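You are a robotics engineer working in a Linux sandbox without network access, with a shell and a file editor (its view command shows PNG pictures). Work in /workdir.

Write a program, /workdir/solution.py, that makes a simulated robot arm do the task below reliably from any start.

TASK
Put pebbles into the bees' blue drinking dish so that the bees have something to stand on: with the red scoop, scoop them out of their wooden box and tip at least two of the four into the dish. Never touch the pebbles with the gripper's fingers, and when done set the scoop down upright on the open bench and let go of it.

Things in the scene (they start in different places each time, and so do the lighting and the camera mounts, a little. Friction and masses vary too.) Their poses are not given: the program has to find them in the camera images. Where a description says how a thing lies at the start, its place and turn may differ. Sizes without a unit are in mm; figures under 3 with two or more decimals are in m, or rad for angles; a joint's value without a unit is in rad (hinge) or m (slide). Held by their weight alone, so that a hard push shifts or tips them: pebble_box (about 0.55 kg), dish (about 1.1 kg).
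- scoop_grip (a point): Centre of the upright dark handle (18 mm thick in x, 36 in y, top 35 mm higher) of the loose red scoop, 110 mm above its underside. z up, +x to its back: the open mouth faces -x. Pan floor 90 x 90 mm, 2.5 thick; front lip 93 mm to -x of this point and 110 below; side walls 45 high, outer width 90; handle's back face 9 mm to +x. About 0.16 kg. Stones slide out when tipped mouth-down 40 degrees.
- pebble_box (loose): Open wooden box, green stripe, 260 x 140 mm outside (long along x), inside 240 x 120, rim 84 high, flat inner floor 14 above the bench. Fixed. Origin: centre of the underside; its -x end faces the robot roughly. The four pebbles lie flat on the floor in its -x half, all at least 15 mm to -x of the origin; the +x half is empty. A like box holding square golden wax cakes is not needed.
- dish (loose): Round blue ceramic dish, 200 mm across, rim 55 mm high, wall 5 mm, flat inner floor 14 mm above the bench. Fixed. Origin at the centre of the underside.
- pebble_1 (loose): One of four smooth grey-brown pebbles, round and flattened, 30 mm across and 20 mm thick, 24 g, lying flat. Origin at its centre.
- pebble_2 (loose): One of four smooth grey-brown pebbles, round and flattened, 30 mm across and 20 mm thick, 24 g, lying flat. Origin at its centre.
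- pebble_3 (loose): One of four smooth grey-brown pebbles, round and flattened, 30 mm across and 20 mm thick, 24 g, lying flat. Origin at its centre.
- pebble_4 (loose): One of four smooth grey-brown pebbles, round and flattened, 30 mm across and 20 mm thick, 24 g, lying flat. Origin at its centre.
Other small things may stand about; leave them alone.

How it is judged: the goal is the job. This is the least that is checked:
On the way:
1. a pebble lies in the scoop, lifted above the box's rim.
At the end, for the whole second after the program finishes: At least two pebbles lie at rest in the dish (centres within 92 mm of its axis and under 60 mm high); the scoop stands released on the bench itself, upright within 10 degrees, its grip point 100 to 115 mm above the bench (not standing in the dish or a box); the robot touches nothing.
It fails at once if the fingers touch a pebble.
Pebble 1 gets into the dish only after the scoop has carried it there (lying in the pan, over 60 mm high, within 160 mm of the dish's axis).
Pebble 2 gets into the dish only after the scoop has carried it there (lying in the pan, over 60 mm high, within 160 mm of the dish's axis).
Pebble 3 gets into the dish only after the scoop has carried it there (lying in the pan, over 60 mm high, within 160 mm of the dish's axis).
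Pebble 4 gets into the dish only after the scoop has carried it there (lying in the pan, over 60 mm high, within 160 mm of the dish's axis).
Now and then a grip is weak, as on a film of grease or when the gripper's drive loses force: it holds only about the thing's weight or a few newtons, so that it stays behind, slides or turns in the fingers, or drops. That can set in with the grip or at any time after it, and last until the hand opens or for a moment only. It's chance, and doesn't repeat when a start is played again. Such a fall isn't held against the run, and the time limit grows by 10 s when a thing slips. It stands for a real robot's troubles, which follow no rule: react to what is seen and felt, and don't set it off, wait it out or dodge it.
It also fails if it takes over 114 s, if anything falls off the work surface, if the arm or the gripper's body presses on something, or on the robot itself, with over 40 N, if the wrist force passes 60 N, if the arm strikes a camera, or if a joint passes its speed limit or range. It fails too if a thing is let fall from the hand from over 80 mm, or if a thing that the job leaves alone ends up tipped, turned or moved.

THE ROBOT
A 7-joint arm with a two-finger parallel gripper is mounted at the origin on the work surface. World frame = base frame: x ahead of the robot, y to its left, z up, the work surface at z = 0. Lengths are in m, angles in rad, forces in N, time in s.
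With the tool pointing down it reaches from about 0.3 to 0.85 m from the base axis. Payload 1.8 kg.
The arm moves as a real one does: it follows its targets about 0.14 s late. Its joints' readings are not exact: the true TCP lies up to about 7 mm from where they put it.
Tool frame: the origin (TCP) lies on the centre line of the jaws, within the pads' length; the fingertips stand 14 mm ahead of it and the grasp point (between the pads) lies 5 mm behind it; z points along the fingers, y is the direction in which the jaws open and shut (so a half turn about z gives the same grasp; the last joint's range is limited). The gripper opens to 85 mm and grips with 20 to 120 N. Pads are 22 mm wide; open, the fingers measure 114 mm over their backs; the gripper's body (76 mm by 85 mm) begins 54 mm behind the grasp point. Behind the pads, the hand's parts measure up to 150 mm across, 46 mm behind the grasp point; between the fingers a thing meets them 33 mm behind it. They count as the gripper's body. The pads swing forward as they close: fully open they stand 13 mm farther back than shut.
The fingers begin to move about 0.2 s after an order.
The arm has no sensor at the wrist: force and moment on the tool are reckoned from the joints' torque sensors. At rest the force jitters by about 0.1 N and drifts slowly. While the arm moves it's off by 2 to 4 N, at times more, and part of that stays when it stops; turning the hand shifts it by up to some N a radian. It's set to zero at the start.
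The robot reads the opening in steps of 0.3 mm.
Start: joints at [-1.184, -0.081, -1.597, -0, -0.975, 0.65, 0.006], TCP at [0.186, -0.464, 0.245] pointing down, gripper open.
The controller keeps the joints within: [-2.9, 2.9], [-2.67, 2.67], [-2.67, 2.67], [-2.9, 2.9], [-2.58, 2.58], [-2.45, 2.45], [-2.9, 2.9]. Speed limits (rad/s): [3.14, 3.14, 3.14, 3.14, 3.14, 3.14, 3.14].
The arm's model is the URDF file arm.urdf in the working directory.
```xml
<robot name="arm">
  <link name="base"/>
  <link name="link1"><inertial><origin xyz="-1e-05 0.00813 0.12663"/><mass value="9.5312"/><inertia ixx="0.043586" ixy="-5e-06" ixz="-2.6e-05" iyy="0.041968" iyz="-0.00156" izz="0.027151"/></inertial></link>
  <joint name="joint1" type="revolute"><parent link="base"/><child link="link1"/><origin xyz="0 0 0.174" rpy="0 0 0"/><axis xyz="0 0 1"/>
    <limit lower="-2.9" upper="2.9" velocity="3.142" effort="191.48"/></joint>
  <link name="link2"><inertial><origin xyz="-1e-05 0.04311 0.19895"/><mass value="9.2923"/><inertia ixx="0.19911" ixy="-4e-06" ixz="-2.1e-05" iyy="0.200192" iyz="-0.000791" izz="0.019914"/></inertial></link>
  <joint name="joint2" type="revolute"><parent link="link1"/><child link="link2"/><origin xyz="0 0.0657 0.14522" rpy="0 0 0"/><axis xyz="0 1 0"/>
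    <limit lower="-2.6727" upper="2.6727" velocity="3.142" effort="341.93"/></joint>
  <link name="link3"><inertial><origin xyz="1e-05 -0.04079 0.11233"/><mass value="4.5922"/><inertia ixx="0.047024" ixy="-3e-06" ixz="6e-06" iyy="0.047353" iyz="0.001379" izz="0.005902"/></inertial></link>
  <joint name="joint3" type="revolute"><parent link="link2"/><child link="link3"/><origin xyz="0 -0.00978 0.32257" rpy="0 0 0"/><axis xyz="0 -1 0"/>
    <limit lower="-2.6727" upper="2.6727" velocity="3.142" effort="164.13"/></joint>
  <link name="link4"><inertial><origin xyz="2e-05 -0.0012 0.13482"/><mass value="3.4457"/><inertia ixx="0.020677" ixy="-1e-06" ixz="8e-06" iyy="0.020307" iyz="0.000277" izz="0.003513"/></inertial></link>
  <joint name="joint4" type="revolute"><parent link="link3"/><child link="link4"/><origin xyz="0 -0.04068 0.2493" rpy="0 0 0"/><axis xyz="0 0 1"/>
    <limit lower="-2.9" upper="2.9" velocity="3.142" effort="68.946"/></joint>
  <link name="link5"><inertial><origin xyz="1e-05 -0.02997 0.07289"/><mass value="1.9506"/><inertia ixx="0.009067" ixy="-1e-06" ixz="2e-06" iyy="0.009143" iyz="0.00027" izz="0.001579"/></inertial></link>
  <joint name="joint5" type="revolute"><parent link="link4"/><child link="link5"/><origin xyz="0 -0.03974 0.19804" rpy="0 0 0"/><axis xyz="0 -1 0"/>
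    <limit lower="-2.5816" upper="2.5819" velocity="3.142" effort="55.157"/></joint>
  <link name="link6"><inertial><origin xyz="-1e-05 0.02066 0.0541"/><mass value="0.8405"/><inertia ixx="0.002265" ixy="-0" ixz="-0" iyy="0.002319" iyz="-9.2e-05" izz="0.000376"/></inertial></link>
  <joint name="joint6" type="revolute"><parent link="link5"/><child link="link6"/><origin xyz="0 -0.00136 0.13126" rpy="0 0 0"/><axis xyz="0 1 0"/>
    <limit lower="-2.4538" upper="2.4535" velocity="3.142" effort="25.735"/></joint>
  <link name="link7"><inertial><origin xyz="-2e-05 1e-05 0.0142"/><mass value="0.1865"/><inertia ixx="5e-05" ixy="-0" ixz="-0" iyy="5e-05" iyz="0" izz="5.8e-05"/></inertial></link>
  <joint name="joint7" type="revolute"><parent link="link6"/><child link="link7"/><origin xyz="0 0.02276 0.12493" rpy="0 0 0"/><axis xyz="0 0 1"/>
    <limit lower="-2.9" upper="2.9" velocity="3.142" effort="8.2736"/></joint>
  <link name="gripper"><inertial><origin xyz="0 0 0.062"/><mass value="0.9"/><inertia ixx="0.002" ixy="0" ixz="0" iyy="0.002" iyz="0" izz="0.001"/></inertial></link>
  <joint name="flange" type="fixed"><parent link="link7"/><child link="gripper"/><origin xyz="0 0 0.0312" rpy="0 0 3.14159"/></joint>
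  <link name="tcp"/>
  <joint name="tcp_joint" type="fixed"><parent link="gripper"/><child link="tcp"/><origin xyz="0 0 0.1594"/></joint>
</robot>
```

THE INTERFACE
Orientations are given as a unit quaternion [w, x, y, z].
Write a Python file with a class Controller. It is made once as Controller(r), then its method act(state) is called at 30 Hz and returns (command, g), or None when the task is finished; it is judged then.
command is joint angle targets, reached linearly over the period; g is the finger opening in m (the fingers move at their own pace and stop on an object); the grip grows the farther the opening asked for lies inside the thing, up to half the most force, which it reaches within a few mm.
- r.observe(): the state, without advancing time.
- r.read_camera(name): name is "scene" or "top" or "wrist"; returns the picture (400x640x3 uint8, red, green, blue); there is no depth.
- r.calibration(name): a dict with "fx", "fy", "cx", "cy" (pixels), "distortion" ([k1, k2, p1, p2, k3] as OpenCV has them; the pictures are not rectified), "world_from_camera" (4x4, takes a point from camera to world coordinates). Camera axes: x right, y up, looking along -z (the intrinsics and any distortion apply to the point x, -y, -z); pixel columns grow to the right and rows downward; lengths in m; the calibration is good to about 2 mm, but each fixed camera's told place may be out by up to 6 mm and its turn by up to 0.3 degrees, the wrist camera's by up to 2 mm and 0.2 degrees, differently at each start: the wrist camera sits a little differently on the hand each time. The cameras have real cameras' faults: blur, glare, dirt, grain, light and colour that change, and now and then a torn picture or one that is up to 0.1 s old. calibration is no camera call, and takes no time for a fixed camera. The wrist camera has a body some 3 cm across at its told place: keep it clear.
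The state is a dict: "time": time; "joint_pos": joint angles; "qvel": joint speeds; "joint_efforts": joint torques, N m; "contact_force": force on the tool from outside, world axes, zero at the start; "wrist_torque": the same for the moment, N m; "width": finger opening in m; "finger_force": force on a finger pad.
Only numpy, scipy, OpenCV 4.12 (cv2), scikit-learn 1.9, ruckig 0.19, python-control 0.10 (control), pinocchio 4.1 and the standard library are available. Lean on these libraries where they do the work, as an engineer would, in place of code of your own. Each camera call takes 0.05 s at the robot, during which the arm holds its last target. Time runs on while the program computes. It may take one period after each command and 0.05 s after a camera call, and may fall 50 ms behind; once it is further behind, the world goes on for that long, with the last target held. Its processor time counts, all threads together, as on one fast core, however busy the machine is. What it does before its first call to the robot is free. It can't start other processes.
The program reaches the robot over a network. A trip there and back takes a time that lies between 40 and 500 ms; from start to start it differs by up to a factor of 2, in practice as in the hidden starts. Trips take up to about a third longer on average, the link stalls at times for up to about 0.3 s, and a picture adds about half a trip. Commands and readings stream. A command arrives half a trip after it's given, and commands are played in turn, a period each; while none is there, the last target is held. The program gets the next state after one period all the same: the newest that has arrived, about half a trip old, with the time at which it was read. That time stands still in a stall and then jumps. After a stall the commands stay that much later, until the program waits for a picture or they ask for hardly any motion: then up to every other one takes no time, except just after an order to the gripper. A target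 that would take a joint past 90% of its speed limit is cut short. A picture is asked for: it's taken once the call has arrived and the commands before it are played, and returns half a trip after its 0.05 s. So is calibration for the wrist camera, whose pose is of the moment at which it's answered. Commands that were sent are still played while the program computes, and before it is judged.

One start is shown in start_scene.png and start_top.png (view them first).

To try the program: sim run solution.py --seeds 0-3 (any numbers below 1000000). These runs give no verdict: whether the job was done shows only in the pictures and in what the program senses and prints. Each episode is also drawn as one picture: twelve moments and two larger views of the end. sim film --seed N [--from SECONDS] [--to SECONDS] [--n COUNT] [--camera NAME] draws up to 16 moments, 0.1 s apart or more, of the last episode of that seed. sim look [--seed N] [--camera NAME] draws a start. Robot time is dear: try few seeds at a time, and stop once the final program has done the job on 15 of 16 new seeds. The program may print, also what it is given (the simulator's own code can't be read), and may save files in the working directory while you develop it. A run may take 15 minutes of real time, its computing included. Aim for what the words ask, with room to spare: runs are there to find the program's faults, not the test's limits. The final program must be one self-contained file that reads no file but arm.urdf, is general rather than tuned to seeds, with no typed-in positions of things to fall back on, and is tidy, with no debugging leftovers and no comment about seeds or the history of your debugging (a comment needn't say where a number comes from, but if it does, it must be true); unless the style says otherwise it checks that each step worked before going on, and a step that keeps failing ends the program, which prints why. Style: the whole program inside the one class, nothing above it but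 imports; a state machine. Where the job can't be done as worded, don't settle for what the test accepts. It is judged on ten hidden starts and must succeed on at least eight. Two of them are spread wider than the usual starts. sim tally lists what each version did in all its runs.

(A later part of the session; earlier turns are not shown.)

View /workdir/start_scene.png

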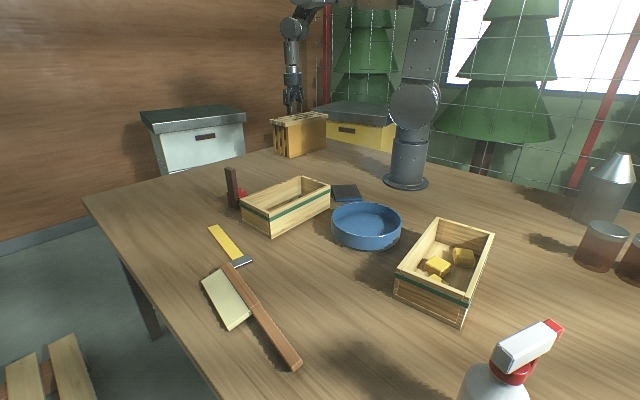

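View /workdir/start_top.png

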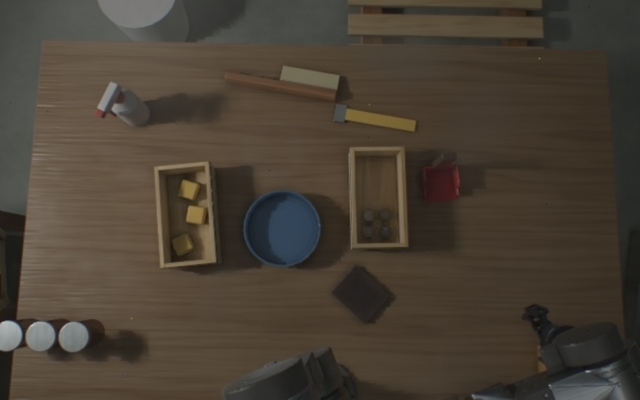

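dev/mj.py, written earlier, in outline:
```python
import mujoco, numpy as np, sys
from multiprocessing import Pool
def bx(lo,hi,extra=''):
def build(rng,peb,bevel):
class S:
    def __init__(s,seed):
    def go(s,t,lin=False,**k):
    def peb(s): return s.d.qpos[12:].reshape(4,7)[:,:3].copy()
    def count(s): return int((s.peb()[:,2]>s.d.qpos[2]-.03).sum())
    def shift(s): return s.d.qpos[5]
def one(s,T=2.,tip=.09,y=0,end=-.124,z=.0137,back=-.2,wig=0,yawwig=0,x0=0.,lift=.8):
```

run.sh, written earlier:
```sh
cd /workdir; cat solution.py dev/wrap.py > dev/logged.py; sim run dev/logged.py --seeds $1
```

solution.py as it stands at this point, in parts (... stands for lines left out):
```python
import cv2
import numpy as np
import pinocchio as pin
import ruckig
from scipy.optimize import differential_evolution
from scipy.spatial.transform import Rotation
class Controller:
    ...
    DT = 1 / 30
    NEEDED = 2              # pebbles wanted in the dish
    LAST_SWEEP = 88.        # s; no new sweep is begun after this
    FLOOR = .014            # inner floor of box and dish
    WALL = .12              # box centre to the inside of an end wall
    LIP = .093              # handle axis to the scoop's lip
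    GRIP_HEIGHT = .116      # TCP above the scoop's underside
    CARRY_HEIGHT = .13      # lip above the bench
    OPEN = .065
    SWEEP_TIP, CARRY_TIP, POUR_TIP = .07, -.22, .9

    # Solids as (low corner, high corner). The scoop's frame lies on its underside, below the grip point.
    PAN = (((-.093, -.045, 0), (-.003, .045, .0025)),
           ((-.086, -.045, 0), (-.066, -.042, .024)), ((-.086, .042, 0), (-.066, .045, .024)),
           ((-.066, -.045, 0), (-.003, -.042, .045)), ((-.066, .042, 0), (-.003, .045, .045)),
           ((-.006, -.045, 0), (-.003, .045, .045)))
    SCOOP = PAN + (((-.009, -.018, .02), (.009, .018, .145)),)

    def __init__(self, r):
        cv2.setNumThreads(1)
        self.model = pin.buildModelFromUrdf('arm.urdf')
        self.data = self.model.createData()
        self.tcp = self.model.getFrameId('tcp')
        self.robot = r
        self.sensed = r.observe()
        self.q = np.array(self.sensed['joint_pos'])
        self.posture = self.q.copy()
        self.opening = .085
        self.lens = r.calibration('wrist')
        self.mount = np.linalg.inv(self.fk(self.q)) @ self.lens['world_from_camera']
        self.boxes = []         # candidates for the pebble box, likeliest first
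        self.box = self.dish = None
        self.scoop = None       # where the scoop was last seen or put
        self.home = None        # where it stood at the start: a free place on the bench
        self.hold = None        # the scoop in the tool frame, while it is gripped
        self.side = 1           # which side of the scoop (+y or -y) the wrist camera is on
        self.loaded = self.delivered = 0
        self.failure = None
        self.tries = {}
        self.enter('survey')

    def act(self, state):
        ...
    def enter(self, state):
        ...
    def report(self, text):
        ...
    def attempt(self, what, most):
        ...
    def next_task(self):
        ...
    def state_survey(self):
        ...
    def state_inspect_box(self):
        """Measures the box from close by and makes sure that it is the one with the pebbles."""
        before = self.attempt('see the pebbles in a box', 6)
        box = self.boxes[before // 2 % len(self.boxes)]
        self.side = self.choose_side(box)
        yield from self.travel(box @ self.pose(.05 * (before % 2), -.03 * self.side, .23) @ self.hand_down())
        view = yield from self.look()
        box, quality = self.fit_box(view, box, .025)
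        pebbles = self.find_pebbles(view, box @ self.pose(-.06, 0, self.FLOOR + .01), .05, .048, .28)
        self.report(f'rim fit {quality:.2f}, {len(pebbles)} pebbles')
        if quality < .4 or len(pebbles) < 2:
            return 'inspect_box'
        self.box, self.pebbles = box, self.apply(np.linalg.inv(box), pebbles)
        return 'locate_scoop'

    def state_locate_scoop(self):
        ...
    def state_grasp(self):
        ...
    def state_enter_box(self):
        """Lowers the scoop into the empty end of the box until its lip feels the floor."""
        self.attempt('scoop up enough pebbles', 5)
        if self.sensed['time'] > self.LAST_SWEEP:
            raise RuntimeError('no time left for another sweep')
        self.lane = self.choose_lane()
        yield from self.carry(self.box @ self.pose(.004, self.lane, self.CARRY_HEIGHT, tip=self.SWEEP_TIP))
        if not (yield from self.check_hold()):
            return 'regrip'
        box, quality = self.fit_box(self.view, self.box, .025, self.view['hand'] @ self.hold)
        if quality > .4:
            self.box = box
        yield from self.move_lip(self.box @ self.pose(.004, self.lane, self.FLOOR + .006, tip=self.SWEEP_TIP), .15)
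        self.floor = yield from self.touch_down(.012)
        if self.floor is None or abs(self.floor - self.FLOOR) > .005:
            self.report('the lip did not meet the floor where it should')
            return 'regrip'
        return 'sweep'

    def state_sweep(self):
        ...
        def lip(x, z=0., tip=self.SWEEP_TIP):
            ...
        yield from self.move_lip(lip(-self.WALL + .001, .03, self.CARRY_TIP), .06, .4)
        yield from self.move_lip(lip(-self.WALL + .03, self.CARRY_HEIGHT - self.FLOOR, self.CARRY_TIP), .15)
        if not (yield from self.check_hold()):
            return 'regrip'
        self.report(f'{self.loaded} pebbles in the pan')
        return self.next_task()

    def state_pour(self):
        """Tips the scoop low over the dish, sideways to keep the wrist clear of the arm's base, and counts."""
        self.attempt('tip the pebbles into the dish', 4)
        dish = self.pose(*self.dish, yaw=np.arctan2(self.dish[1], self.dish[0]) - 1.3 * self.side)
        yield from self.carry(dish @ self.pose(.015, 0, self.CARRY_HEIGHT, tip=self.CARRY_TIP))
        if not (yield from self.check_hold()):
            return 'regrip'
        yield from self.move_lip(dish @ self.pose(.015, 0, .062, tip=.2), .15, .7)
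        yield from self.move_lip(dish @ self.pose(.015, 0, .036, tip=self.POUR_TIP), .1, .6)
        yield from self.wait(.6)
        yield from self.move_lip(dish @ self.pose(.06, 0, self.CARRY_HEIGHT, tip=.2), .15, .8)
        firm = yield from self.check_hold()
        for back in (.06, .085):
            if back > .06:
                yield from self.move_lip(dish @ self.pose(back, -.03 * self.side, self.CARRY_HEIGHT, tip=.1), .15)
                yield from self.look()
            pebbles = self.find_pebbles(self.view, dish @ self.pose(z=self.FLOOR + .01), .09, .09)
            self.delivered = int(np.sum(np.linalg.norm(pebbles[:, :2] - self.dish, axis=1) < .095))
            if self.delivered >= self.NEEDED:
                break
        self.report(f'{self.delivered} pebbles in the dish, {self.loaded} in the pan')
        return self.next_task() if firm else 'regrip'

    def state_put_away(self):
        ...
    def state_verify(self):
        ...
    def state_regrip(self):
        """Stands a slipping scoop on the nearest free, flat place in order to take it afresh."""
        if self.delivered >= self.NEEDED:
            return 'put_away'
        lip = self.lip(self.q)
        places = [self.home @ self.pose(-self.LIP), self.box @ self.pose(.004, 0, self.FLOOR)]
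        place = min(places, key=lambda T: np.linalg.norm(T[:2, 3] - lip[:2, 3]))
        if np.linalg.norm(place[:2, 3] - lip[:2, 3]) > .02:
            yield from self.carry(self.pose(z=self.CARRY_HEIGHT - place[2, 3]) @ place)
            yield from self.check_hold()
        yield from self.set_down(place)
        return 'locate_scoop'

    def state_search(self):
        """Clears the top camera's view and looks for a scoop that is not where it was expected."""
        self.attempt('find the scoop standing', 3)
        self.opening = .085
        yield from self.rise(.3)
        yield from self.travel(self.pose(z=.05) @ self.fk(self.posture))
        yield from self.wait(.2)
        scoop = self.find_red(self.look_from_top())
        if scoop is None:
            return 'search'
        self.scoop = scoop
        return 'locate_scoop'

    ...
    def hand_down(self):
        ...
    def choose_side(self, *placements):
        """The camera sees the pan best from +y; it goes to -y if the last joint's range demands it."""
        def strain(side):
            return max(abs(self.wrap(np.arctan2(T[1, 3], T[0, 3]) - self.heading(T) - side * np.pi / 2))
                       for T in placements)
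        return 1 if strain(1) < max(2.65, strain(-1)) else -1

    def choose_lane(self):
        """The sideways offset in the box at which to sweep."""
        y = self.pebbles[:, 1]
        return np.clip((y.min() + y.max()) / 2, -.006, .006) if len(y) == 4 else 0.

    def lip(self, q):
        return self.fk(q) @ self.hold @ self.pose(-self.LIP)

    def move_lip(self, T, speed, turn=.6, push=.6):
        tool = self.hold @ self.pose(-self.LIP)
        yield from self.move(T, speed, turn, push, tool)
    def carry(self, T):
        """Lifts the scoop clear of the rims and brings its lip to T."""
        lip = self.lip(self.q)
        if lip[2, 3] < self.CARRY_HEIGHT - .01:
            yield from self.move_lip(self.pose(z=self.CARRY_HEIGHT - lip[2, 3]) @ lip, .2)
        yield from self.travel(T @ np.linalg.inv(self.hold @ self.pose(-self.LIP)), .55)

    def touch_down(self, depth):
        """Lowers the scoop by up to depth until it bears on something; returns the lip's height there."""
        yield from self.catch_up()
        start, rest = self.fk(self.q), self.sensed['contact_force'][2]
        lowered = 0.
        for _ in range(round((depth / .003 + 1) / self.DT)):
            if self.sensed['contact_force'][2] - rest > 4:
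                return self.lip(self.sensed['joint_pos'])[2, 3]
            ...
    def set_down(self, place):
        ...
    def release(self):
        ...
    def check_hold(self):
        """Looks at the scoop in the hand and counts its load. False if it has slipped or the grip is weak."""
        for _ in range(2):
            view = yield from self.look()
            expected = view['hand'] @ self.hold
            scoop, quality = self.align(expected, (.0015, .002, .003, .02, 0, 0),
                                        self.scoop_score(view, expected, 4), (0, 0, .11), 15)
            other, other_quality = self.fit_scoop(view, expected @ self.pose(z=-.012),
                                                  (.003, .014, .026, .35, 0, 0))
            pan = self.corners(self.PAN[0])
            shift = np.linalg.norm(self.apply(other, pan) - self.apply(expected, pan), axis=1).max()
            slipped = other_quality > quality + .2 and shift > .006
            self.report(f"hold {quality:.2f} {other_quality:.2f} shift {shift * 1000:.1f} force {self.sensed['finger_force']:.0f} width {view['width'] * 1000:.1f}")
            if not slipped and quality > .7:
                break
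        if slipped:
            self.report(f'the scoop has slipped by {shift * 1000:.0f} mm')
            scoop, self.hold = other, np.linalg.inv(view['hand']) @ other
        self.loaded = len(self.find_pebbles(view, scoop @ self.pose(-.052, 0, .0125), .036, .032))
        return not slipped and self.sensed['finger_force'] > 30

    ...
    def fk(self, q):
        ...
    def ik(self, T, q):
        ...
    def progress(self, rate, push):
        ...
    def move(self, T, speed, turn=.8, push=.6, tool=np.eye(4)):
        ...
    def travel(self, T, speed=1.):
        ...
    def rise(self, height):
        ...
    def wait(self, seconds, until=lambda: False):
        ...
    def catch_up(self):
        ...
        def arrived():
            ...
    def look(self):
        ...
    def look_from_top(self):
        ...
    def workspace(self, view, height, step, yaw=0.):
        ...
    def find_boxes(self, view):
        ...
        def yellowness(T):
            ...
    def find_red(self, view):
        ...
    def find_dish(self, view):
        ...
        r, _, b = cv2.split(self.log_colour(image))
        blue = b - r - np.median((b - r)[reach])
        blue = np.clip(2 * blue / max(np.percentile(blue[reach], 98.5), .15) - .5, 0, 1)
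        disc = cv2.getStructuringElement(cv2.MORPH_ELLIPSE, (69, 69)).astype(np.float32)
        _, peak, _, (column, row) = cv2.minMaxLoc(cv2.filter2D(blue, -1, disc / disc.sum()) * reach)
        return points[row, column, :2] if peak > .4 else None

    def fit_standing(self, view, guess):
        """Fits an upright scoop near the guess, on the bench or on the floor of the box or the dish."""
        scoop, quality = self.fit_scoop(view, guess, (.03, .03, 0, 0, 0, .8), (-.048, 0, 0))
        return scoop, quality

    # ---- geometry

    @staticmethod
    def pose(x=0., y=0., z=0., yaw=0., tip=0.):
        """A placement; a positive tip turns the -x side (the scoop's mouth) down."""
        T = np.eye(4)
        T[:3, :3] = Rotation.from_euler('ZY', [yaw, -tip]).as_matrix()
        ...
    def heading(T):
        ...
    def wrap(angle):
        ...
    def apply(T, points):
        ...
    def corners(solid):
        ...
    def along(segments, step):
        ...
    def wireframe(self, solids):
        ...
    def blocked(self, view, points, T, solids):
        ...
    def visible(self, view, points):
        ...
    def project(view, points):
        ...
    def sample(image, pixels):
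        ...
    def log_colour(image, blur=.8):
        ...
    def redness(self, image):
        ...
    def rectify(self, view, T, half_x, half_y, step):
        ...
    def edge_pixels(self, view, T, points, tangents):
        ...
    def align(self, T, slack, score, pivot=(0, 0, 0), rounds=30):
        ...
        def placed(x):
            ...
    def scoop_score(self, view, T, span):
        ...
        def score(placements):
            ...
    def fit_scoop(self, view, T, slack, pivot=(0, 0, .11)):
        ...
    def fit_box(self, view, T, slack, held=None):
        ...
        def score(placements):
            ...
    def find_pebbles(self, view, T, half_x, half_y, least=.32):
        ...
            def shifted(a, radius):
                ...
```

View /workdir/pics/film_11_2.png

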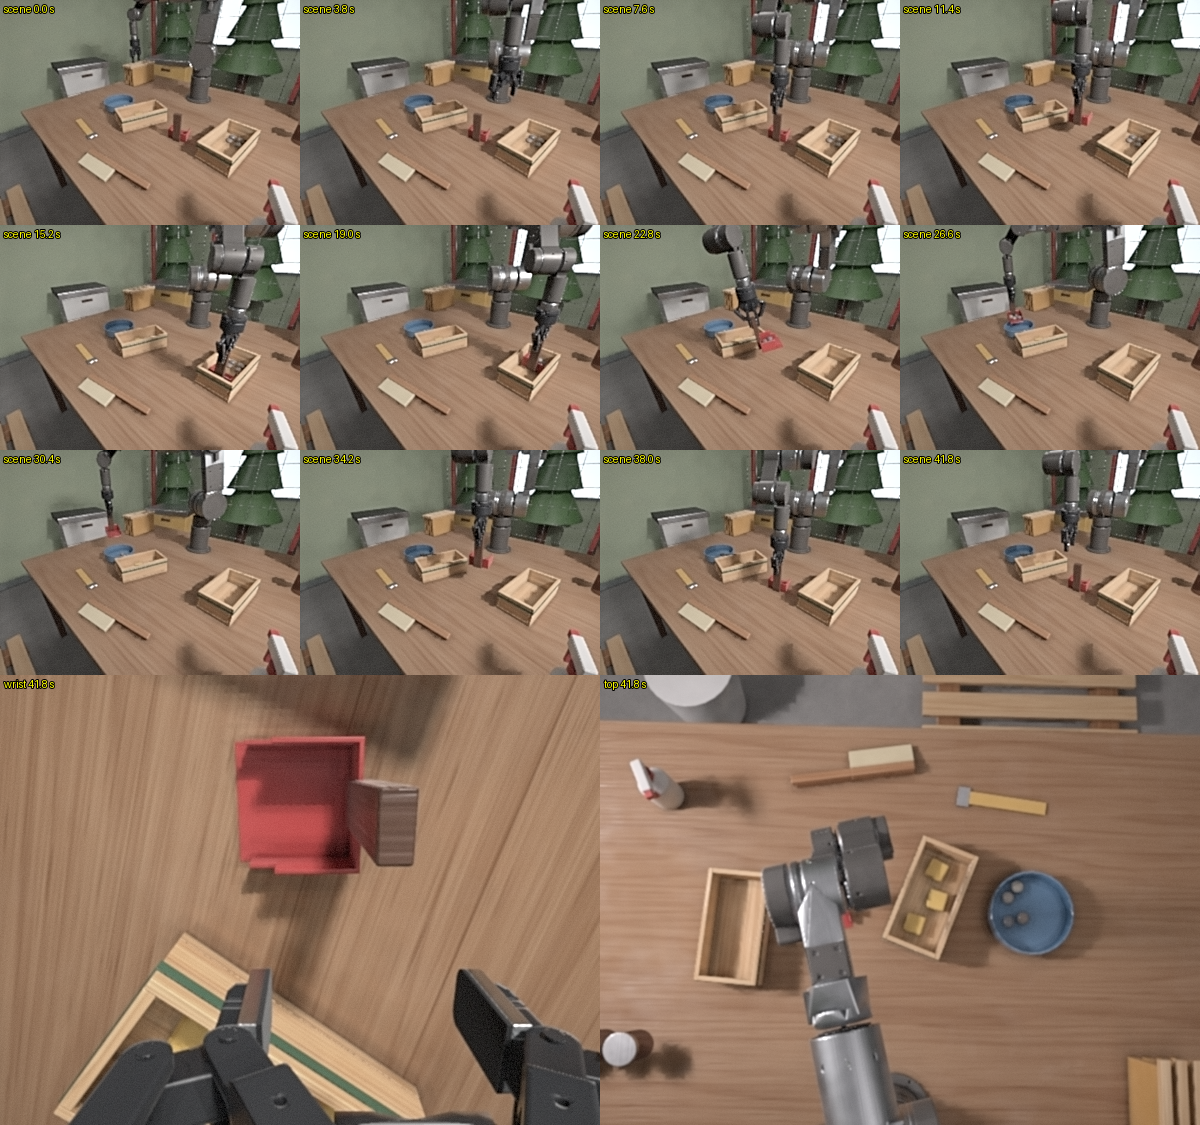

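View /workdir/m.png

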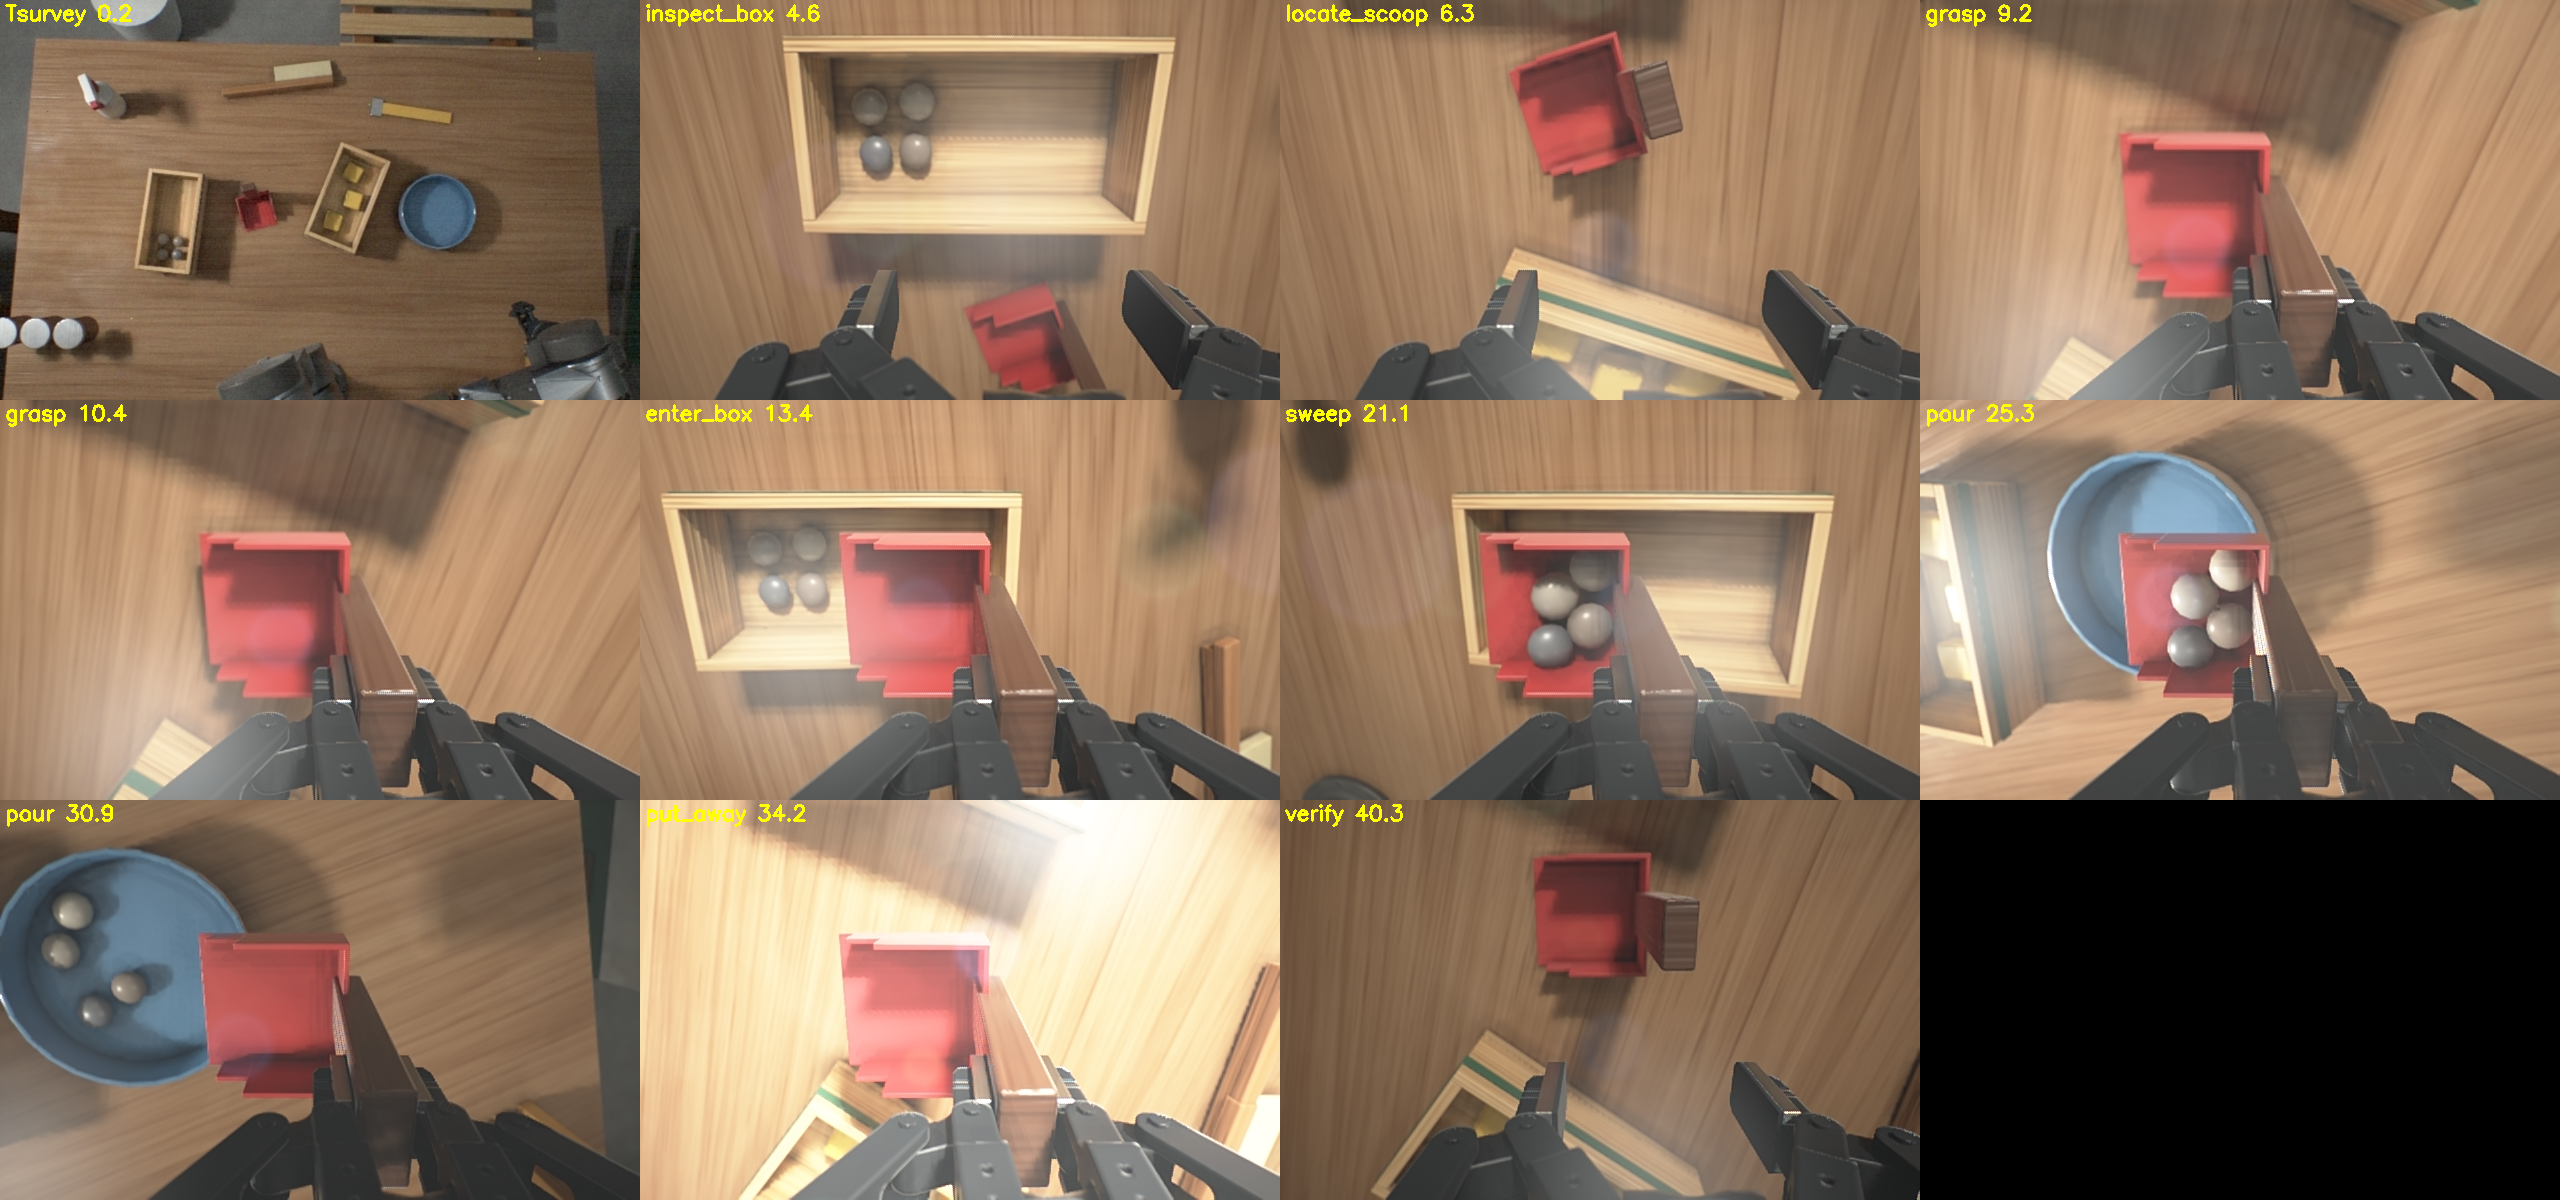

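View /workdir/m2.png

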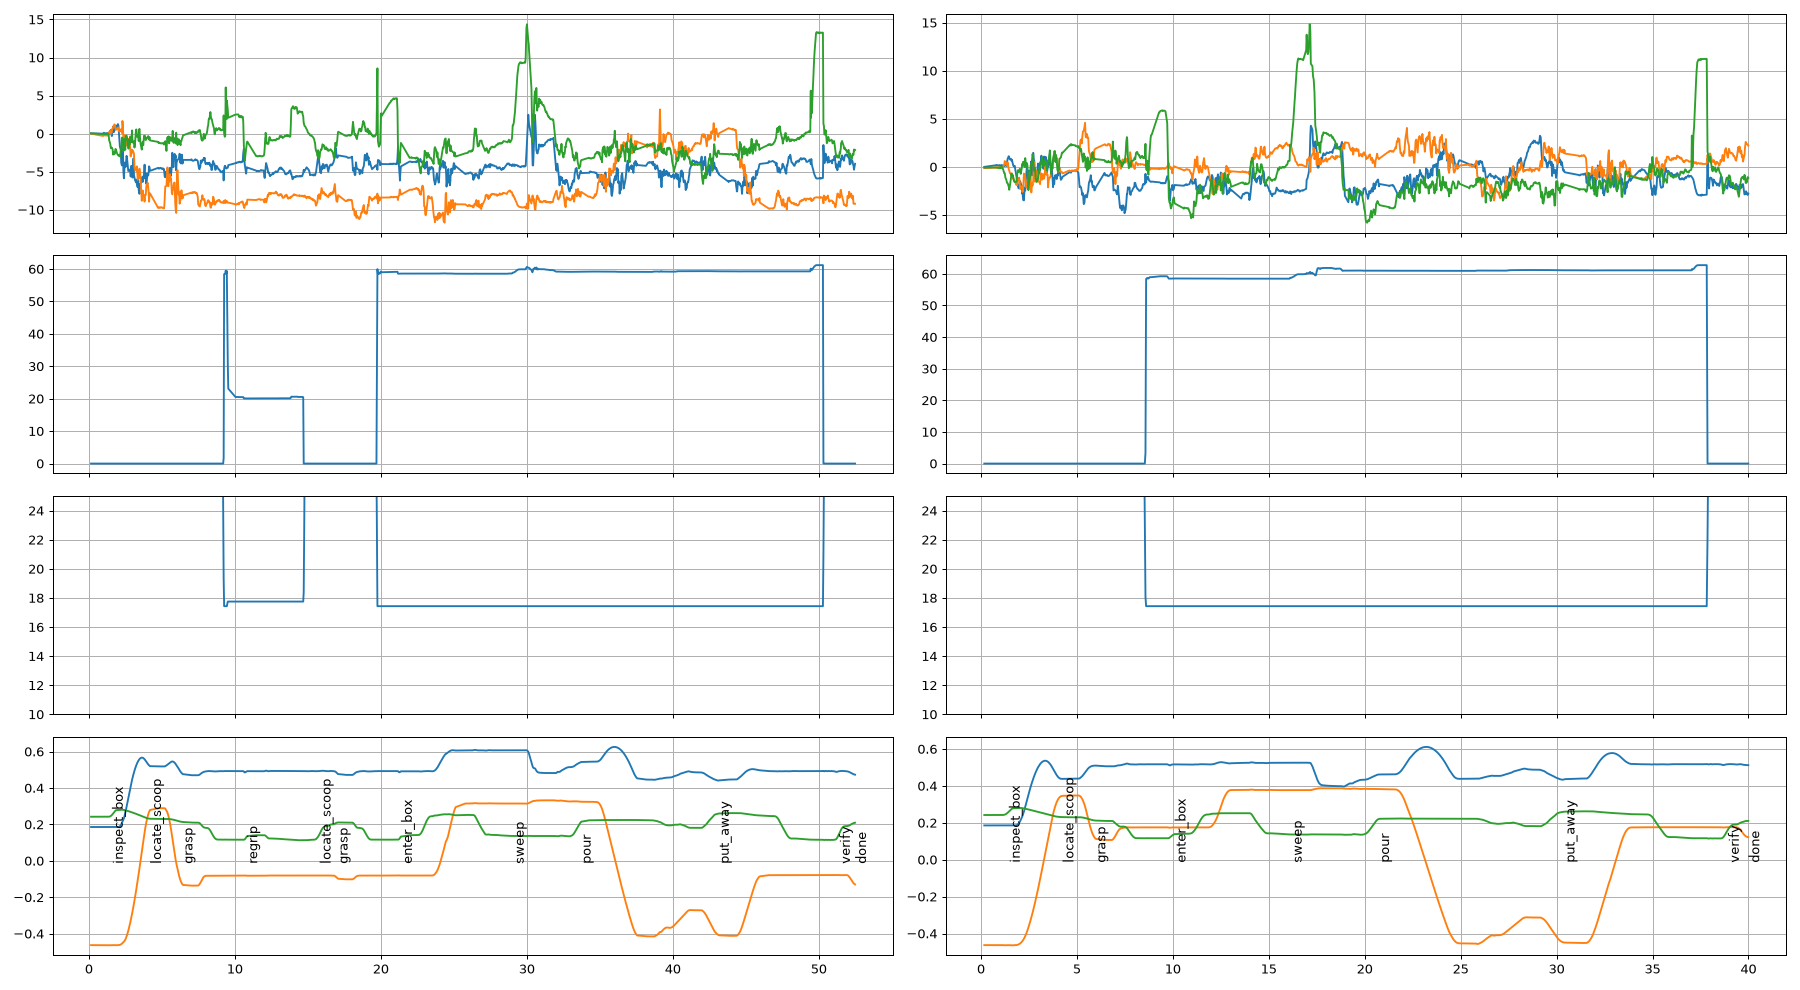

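```bash
cd /workdir; cat > dev/mj2.py <<'E'
import sys; sys.path.insert(0,'dev')
from mj import *
import copy
def lane(s):
    p=s.peb(); y=p[p[:,2]<.05,1]-s.d.qpos[6]
    ls=np.linspace(-.013,.013,27); d=abs(y[None]-ls[:,None])
    sc=np.clip((.036-d)/.009,0,1).sum(1)-1.5*np.clip(1-abs(d-.0435)/.015,0,1).sum(1); return ls[sc.argmax()]+s.d.qpos[6]
ST={'same':lambda s:one(s,T=.75,tip=.07),
 'lane':lambda s:one(s,T=.75,tip=.07,y=lane(s)),
 'laneslow':lambda s:one(s,T=2,tip=.07,y=lane(s)),
 'wig':lambda s:one(s,T=.75,tip=.07,wig=.012),
 'lanewig':lambda s:one(s,T=.75,tip=.07,y=lane(s),yawwig=.08),
 'fast':lambda s:one(s,T=.5,tip=.07,y=lane(s)),
 'deep':lambda s:one(s,T=.75,tip=.07,y=lane(s),end=-.135),
 'steep':lambda s:one(s,T=.75,tip=.3,y=lane(s)),}
def run2(seed):
    s=S(seed); n=one(s,T=3,end=-.112 if seed%4<2 else -.124)
    if n>=2: return None
    out=[n]
    for k,f in ST.items():
        t=copy.copy(s); t.d=copy.copy(s.d); t.c=s.c.copy(); t.f=s.f.copy(); t.go(.6,x=s.shift(),z=.12,tip=.07); out.append(f(t))
    return out
if __name__=='__main__':
    with Pool(4) as p: r=np.array([x for x in p.map(run2,range(240)) if x])
    print(len(r),np.bincount(r[:,0]))
    for i,k in enumerate(ST): print(k,np.bincount(r[:,i+1],minlength=5))
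E
time python dev/mj2.py
```

```text
22 [ 3 19]
same [ 1 12  7  2  0]
lane [ 2  5  2 12  1]
laneslow [ 1  2  6 11  2]
wig [ 4 13  1  4  0]
lanewig [ 1  6  3 10  2]
fast [ 3  2  1 14  2]
deep [ 1  3  1 15  2]
steep [2 6 4 9 1]

real	1m55.157s
user	6m25.514s
sys	0m0.293s
```

```bash
cd /workdir; python - <<'E'
s=open('solution.py').read()
def rep(a,b):
    global s
    assert s.count(a)==1,a
    s=s.replace(a,b)
def between(a,b,new):
    global s
    i=s.index(a); j=s.index(b,i); s=s[:i]+new+s[j:]
rep("        self.box, self.pebbles = box, self.apply(np.linalg.inv(box), pebbles)\n","        self.box = box\n")
between("        self.lane = self.choose_lane()\n","    def state_pour","""        yield from self.carry(self.box @ self.pose(self.ENTRY, 0, self.CARRY_HEIGHT, tip=self.SWEEP_TIP))
        if not (yield from self.check_hold()):
            return 'regrip'
        box, quality = self.fit_box(self.view, self.box, .025, self.view['hand'] @ self.hold)
        if quality > .4:
            self.box = box
        pebbles = self.find_pebbles(self.view, self.box @ self.pose(-.06, 0, self.FLOOR + .01), .05, .048, .28)
        self.pebbles = self.apply(np.linalg.inv(self.box), pebbles)
        self.lane = self.choose_lane(self.pebbles[:, 1])
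        yield from self.move_lip(self.box @ self.pose(self.ENTRY, self.lane, self.FLOOR + .006, tip=self.SWEEP_TIP), .15)
        self.floor = yield from self.touch_down(.012)
        if self.floor is None or abs(self.floor - self.FLOOR) > .005 or self.grip_is_weak():
            self.report('the lip did not meet the floor firmly where it should')
            yield from self.check_hold()
            return 'regrip'
        return 'sweep'

    def state_sweep(self):
        \"\"\"Drives the lip under the pebbles against the end wall, tips the scoop back and lifts it out.\"\"\"
        def lip(x, z=0., tip=self.SWEEP_TIP):
            return self.box @ self.pose(x, self.lane, self.floor + z, tip=tip)

        # A brisk sweep gives loose pebbles no time to spread; a row at the wall needs time to sort itself.
        at_wall = len(self.pebbles) > 0 and self.pebbles[:, 0].max() < -.088 and self.tries[self.SWEEPS] > 1
        end = -self.WALL - .002
        yield from self.move_lip(lip(self.ENTRY), .02)
        yield from self.move_lip(lip(end), .08 if at_wall else .3, push=1.5)
        yield from self.catch_up()
        # The arm gives under the floor's friction; make up what the lip has stayed behind.
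        behind = self.apply(np.linalg.inv(self.box), self.lip(self.sensed['joint_pos'])[:3, 3])[0] + self.WALL
        self.report(f'floor {self.floor * 1000:.1f} behind {behind * 1000:.1f} lane {self.lane * 1000:.0f} of {len(self.pebbles)}')
        yield from self.move_lip(lip(end - np.clip(behind, 0, .01)), .04)
        yield from self.wait(.15)
        yield from self.move_lip(lip(-self.WALL + .001, .03, self.CARRY_TIP), .06, .4)
        yield from self.move_lip(lip(-self.WALL + .03, .04, self.CARRY_TIP), .1)
        if not (yield from self.check_hold()):
            return 'regrip'
        self.report(f'{self.loaded} pebbles in the pan')
        return self.next_task()

""")
rep("self.attempt('scoop up enough pebbles', 5)","self.attempt(self.SWEEPS, 5)")
rep("    OPEN = .065\n","    OPEN = .065\n    ENTRY = .004            # where along the box the lip is lowered\n    SWEEPS = 'scoop up enough pebbles'\n")
between("    def choose_lane","    def lip(self, q)",'''    def choose_lane(self, across):
        """The offset across the box that has most pebbles before the mouth and fewest before its side walls."""
        lanes = np.linspace(-.012, .012, 25)
        off = abs(across - lanes[:, None])
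        caught, jamming = np.clip((.036 - off) / .009, 0, 1), np.clip(1 - abs(off - .0435) / .015, 0, 1)
        return lanes[np.argmax((caught - 1.5 * jamming).sum(1) - 10 * abs(lanes))]

    def grip_is_weak(self):
        return self.sensed['finger_force'] < 35

''')
rep("self.sensed['finger_force'] > 30","not self.grip_is_weak()")
rep("""        dish = self.pose(*self.dish, yaw=np.arctan2(self.dish[1], self.dish[0]) - 1.3 * self.side)
""","""        dish = self.dish_frame()
""")
rep("""        yield from self.move_lip(dish @ self.pose(.015, 0, .062""","""        self.poured = True
        yield from self.move_lip(dish @ self.pose(.015, 0, .062""")
rep("        self.failure = None\n","        self.poured = False\n        self.failure = None\n")
rep('''"""Tips the scoop low over the dish, sideways to keep the wrist clear of the arm's base, and counts."""''','''"""Tips the scoop low over the dish and counts what lies in it."""''')
rep("    def choose_lane",'''    def dish_frame(self):
        """The scoop pours across the arm's reach, which keeps the tilted wrist clear of the base."""
        return self.pose(*self.dish, yaw=np.arctan2(self.dish[1], self.dish[0]) - 1.3 * self.side)

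    def ground(self, point):
        """The height of what lies under a point: the floor of the box or of the dish, or the bench."""
        x, y, _ = self.apply(np.linalg.inv(self.box), point)
        inside = (abs(x) < .125 and abs(y) < .065) or np.linalg.norm(point[:2] - self.dish) < .1
        return self.FLOOR if inside else 0.

    def choose_lane''')
between("        if self.delivered >= self.NEEDED:\n            return 'put_away'\n        lip","    def state_search","""        lip = self.lip(self.q)
        places = [self.home @ self.pose(-self.LIP), self.box @ self.pose(self.ENTRY, 0, self.FLOOR)]
        if not self.poured:
            places.append(self.dish_frame() @ self.pose(-.05, 0, self.FLOOR))
        place = min(places, key=lambda T: np.linalg.norm(T[:2, 3] - lip[:2, 3]))
        if place is places[0] and self.next_task() == 'put_away':
            return 'put_away'
        if lip[2, 3] > .085 or self.ground(lip[:3, 3]) != place[2, 3]:
            yield from self.carry(self.pose(z=self.CARRY_HEIGHT - place[2, 3]) @ place)
            yield from self.check_hold()
        yield from self.set_down(place)
        return 'locate_scoop'

""")
between("    def fit_standing","    # ---- geometry",'''    def fit_standing(self, view, guess):
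        """Fits an upright scoop near the guess."""
        pan = np.array([-.048, 0, 0])
        guess = self.pose(*guess[:2, 3], self.ground(self.apply(guess, pan)), self.heading(guess))
        return self.fit_scoop(view, guess, (.03, .03, 0, 0, 0, .8), pan)

''')
open('solution.py','w').write(s)
E
bash dev/run.sh 4-15 > o.txt; grep -v drawn o.txt | grep -v peaks | cut -c1-110 | awk '!/: hold/ || /force [0-4]/ || /hold 0/ || /shift ([6-9]\.|[0-9][0-9])/' ; grep peaks o.txt | cut -c70-
```

```text
seed 4: ran (41.29 s, 1.12 s of it while the program computed)
  printed:
      4.4 s inspect_box: rim fit 0.84, 4 pebbles
      6.1 s locate_scoop: scoop fit 1.60
     17.7 s sweep: floor 14.0 behind 1.3 lane 0 of 4
     20.5 s sweep: 4 pebbles in the pan
     30.9 s pour: 4 pebbles in the dish, 0 in the pan
     39.9 s verify: done: 4 pebbles in the dish, the scoop stands on the bench
    LOG data/r_1799219581.4.pkl
seed 5: ran (41.37 s, 1.18 s of it while the program computed)
  printed:
      3.9 s inspect_box: rim fit 0.85, 4 pebbles
      5.8 s locate_scoop: scoop fit 1.70
     18.5 s sweep: floor 13.7 behind 0.6 lane 0 of 4
     21.4 s sweep: 4 pebbles in the pan
     30.5 s pour: 4 pebbles in the dish, 0 in the pan
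     39.9 s verify: done: 4 pebbles in the dish, the scoop stands on the bench
    LOG data/r_1799219562.4.pkl
seed 6: ran (39.63 s, 1.19 s of it while the program computed)
  printed:
      3.7 s inspect_box: rim fit 0.78, 3 pebbles
      5.3 s locate_scoop: scoop fit 1.45
     17.1 s sweep: floor 18.1 behind 0.2 lane 0 of 3
     19.9 s sweep: 2 pebbles in the pan
     29.2 s pour: 3 pebbles in the dish, 0 in the pan
     38.2 s verify: done: 3 pebbles in the dish, the scoop stands on the bench
    LOG data/r_1799219579.2.pkl
seed 7: ran (38.43 s, 1.14 s of it while the program computed)
  printed:
      3.5 s inspect_box: rim fit 0.73, 3 pebbles
      5.2 s locate_scoop: scoop fit 1.81
     16.6 s sweep: floor 16.3 behind 1.6 lane 0 of 4
     19.3 s sweep: 4 pebbles in the pan
     28.0 s pour: 4 pebbles in the dish, 0 in the pan
     37.0 s verify: done: 4 pebbles in the dish, the scoop stands on the bench
    LOG data/r_1799219547.3.pkl
seed 8: ran (43.52 s, 1.24 s of it while the program computed)
  printed:
      4.2 s inspect_box: rim fit 0.77, 4 pebbles
      6.1 s locate_scoop: scoop fit 1.62
     19.3 s sweep: floor 13.9 behind -0.3 lane -3 of 4
     22.2 s sweep: 3 pebbles in the pan
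     31.6 s pour: 4 pebbles in the dish, 0 in the pan
     42.0 s verify: done: 4 pebbles in the dish, the scoop stands on the bench
    LOG data/r_1799219820.2.pkl
seed 9: ran (42.42 s, 1.23 s of it while the program computed)
  printed:
      4.1 s inspect_box: rim fit 0.85, 4 pebbles
      6.0 s locate_scoop: scoop fit 1.66
     18.4 s sweep: floor 14.0 behind 0.3 lane 0 of 4
     21.3 s sweep: 2 pebbles in the pan
     25.8 s pour: hold 1.90 1.36 shift 15.4 force 59 width 17.4
     31.4 s pour: 4 pebbles in the dish, 0 in the pan
     40.9 s verify: done: 4 pebbles in the dish, the scoop stands on the bench
    LOG data/r_1799219840.0.pkl
seed 10: ran (44.84 s, 1.37 s of it while the program computed)
  printed:
      4.6 s inspect_box: rim fit 0.83, 4 pebbles
      7.2 s locate_scoop: scoop fit 1.81
     20.9 s sweep: floor 14.4 behind 0.6 lane 0 of 3
     23.9 s sweep: 3 pebbles in the pan
     33.2 s pour: 4 pebbles in the dish, 0 in the pan
     43.3 s verify: done: 4 pebbles in the dish, the scoop stands on the bench
    LOG data/r_1799219853.3.pkl
seed 11: ran (43.08 s, 1.32 s of it while the program computed)
  printed:
      4.0 s inspect_box: rim fit 0.87, 4 pebbles
      6.0 s locate_scoop: scoop fit 1.68
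     19.0 s sweep: floor 13.7 behind 0.5 lane 0 of 4
     22.0 s sweep: 4 pebbles in the pan
     31.0 s pour: 4 pebbles in the dish, 0 in the pan
     41.5 s verify: done: 4 pebbles in the dish, the scoop stands on the bench
    LOG data/r_1799219858.7.pkl
seed 12: ran (42.22 s, 1.46 s of it while the program computed)
  printed:
      3.8 s inspect_box: rim fit 0.78, 4 pebbles
      5.8 s locate_scoop: scoop fit 1.75
     18.2 s sweep: floor 13.8 behind 1.3 lane 0 of 4
     21.0 s sweep: 3 pebbles in the pan
     30.4 s pour: 4 pebbles in the dish, 0 in the pan
     40.8 s verify: done: 4 pebbles in the dish, the scoop stands on the bench
    LOG data/r_1799220076.2.pkl
seed 13: ran (40.88 s, 1.14 s of it while the program computed)
  printed:
      3.8 s inspect_box: rim fit 0.79, 4 pebbles
      5.9 s locate_scoop: scoop fit 1.79
     18.4 s sweep: floor 13.9 behind 0.6 lane 0 of 4
     21.1 s sweep: 4 pebbles in the pan
     30.3 s pour: 4 pebbles in the dish, 0 in the pan
     39.4 s verify: done: 4 pebbles in the dish, the scoop stands on the bench
    LOG data/r_1799220089.8.pkl
seed 14: ran (41.9 s, 1.31 s of it while the program computed)
  printed:
      4.1 s inspect_box: rim fit 0.88, 4 pebbles
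      6.5 s locate_scoop: scoop fit 1.69
     19.4 s sweep: floor 14.5 behind 0.3 lane 0 of 4
     22.2 s sweep: 4 pebbles in the pan
     31.2 s pour: 4 pebbles in the dish, 0 in the pan
     40.4 s verify: done: 4 pebbles in the dish, the scoop stands on the bench
    LOG data/r_1799220108.3.pkl
seed 15: ran (60.13 s, 1.41 s of it while the program computed)
  printed:
      4.7 s inspect_box: rim fit 0.85, 4 pebbles
      7.2 s locate_scoop: scoop fit 1.70
     11.8 s grasp: hold 0.68 1.64 shift 21.6 force 10 width 17.8
     12.7 s grasp: hold 0.68 1.62 shift 23.6 force 10 width 17.8
     12.7 s grasp: the scoop has slipped by 24 mm
     19.4 s regrip: no support felt under the scoop
     22.2 s locate_scoop: scoop fit 1.66
     35.7 s sweep: floor 14.5 behind 1.7 lane 0 of 4
     38.7 s sweep: 4 pebbles in the pan
     48.4 s pour: 4 pebbles in the dish, 0 in the pan
     58.6 s verify: done: 4 pebbles in the dish, the scoop stands on the bench
    LOG data/r_1799220250.8.pkl
12 run
imit): {'wrist_N': 15.65, 'joint_speed': 0.33}
imit): {'wrist_N': 15.43, 'joint_speed': 0.63}
imit): {'wrist_N': 14.57, 'joint_speed': 0.6}
imit): {'wrist_N': 15.2, 'joint_speed': 0.62}
imit): {'wrist_N': 14.47, 'joint_speed': 0.63}
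imit): {'wrist_N': 15.01, 'joint_speed': 0.35}
imit): {'wrist_N': 14.58, 'joint_speed': 0.35}
imit): {'wrist_N': 15.13, 'joint_speed': 0.63}
imit): {'wrist_N': 15.0, 'joint_speed': 0.54}
imit): {'wrist_N': 14.5, 'joint_speed': 0.35}
imit): {'wrist_N': 15.15, 'joint_speed': 0.36}
imit): {'wrist_N': 15.24, 'joint_speed': 0.36}
```

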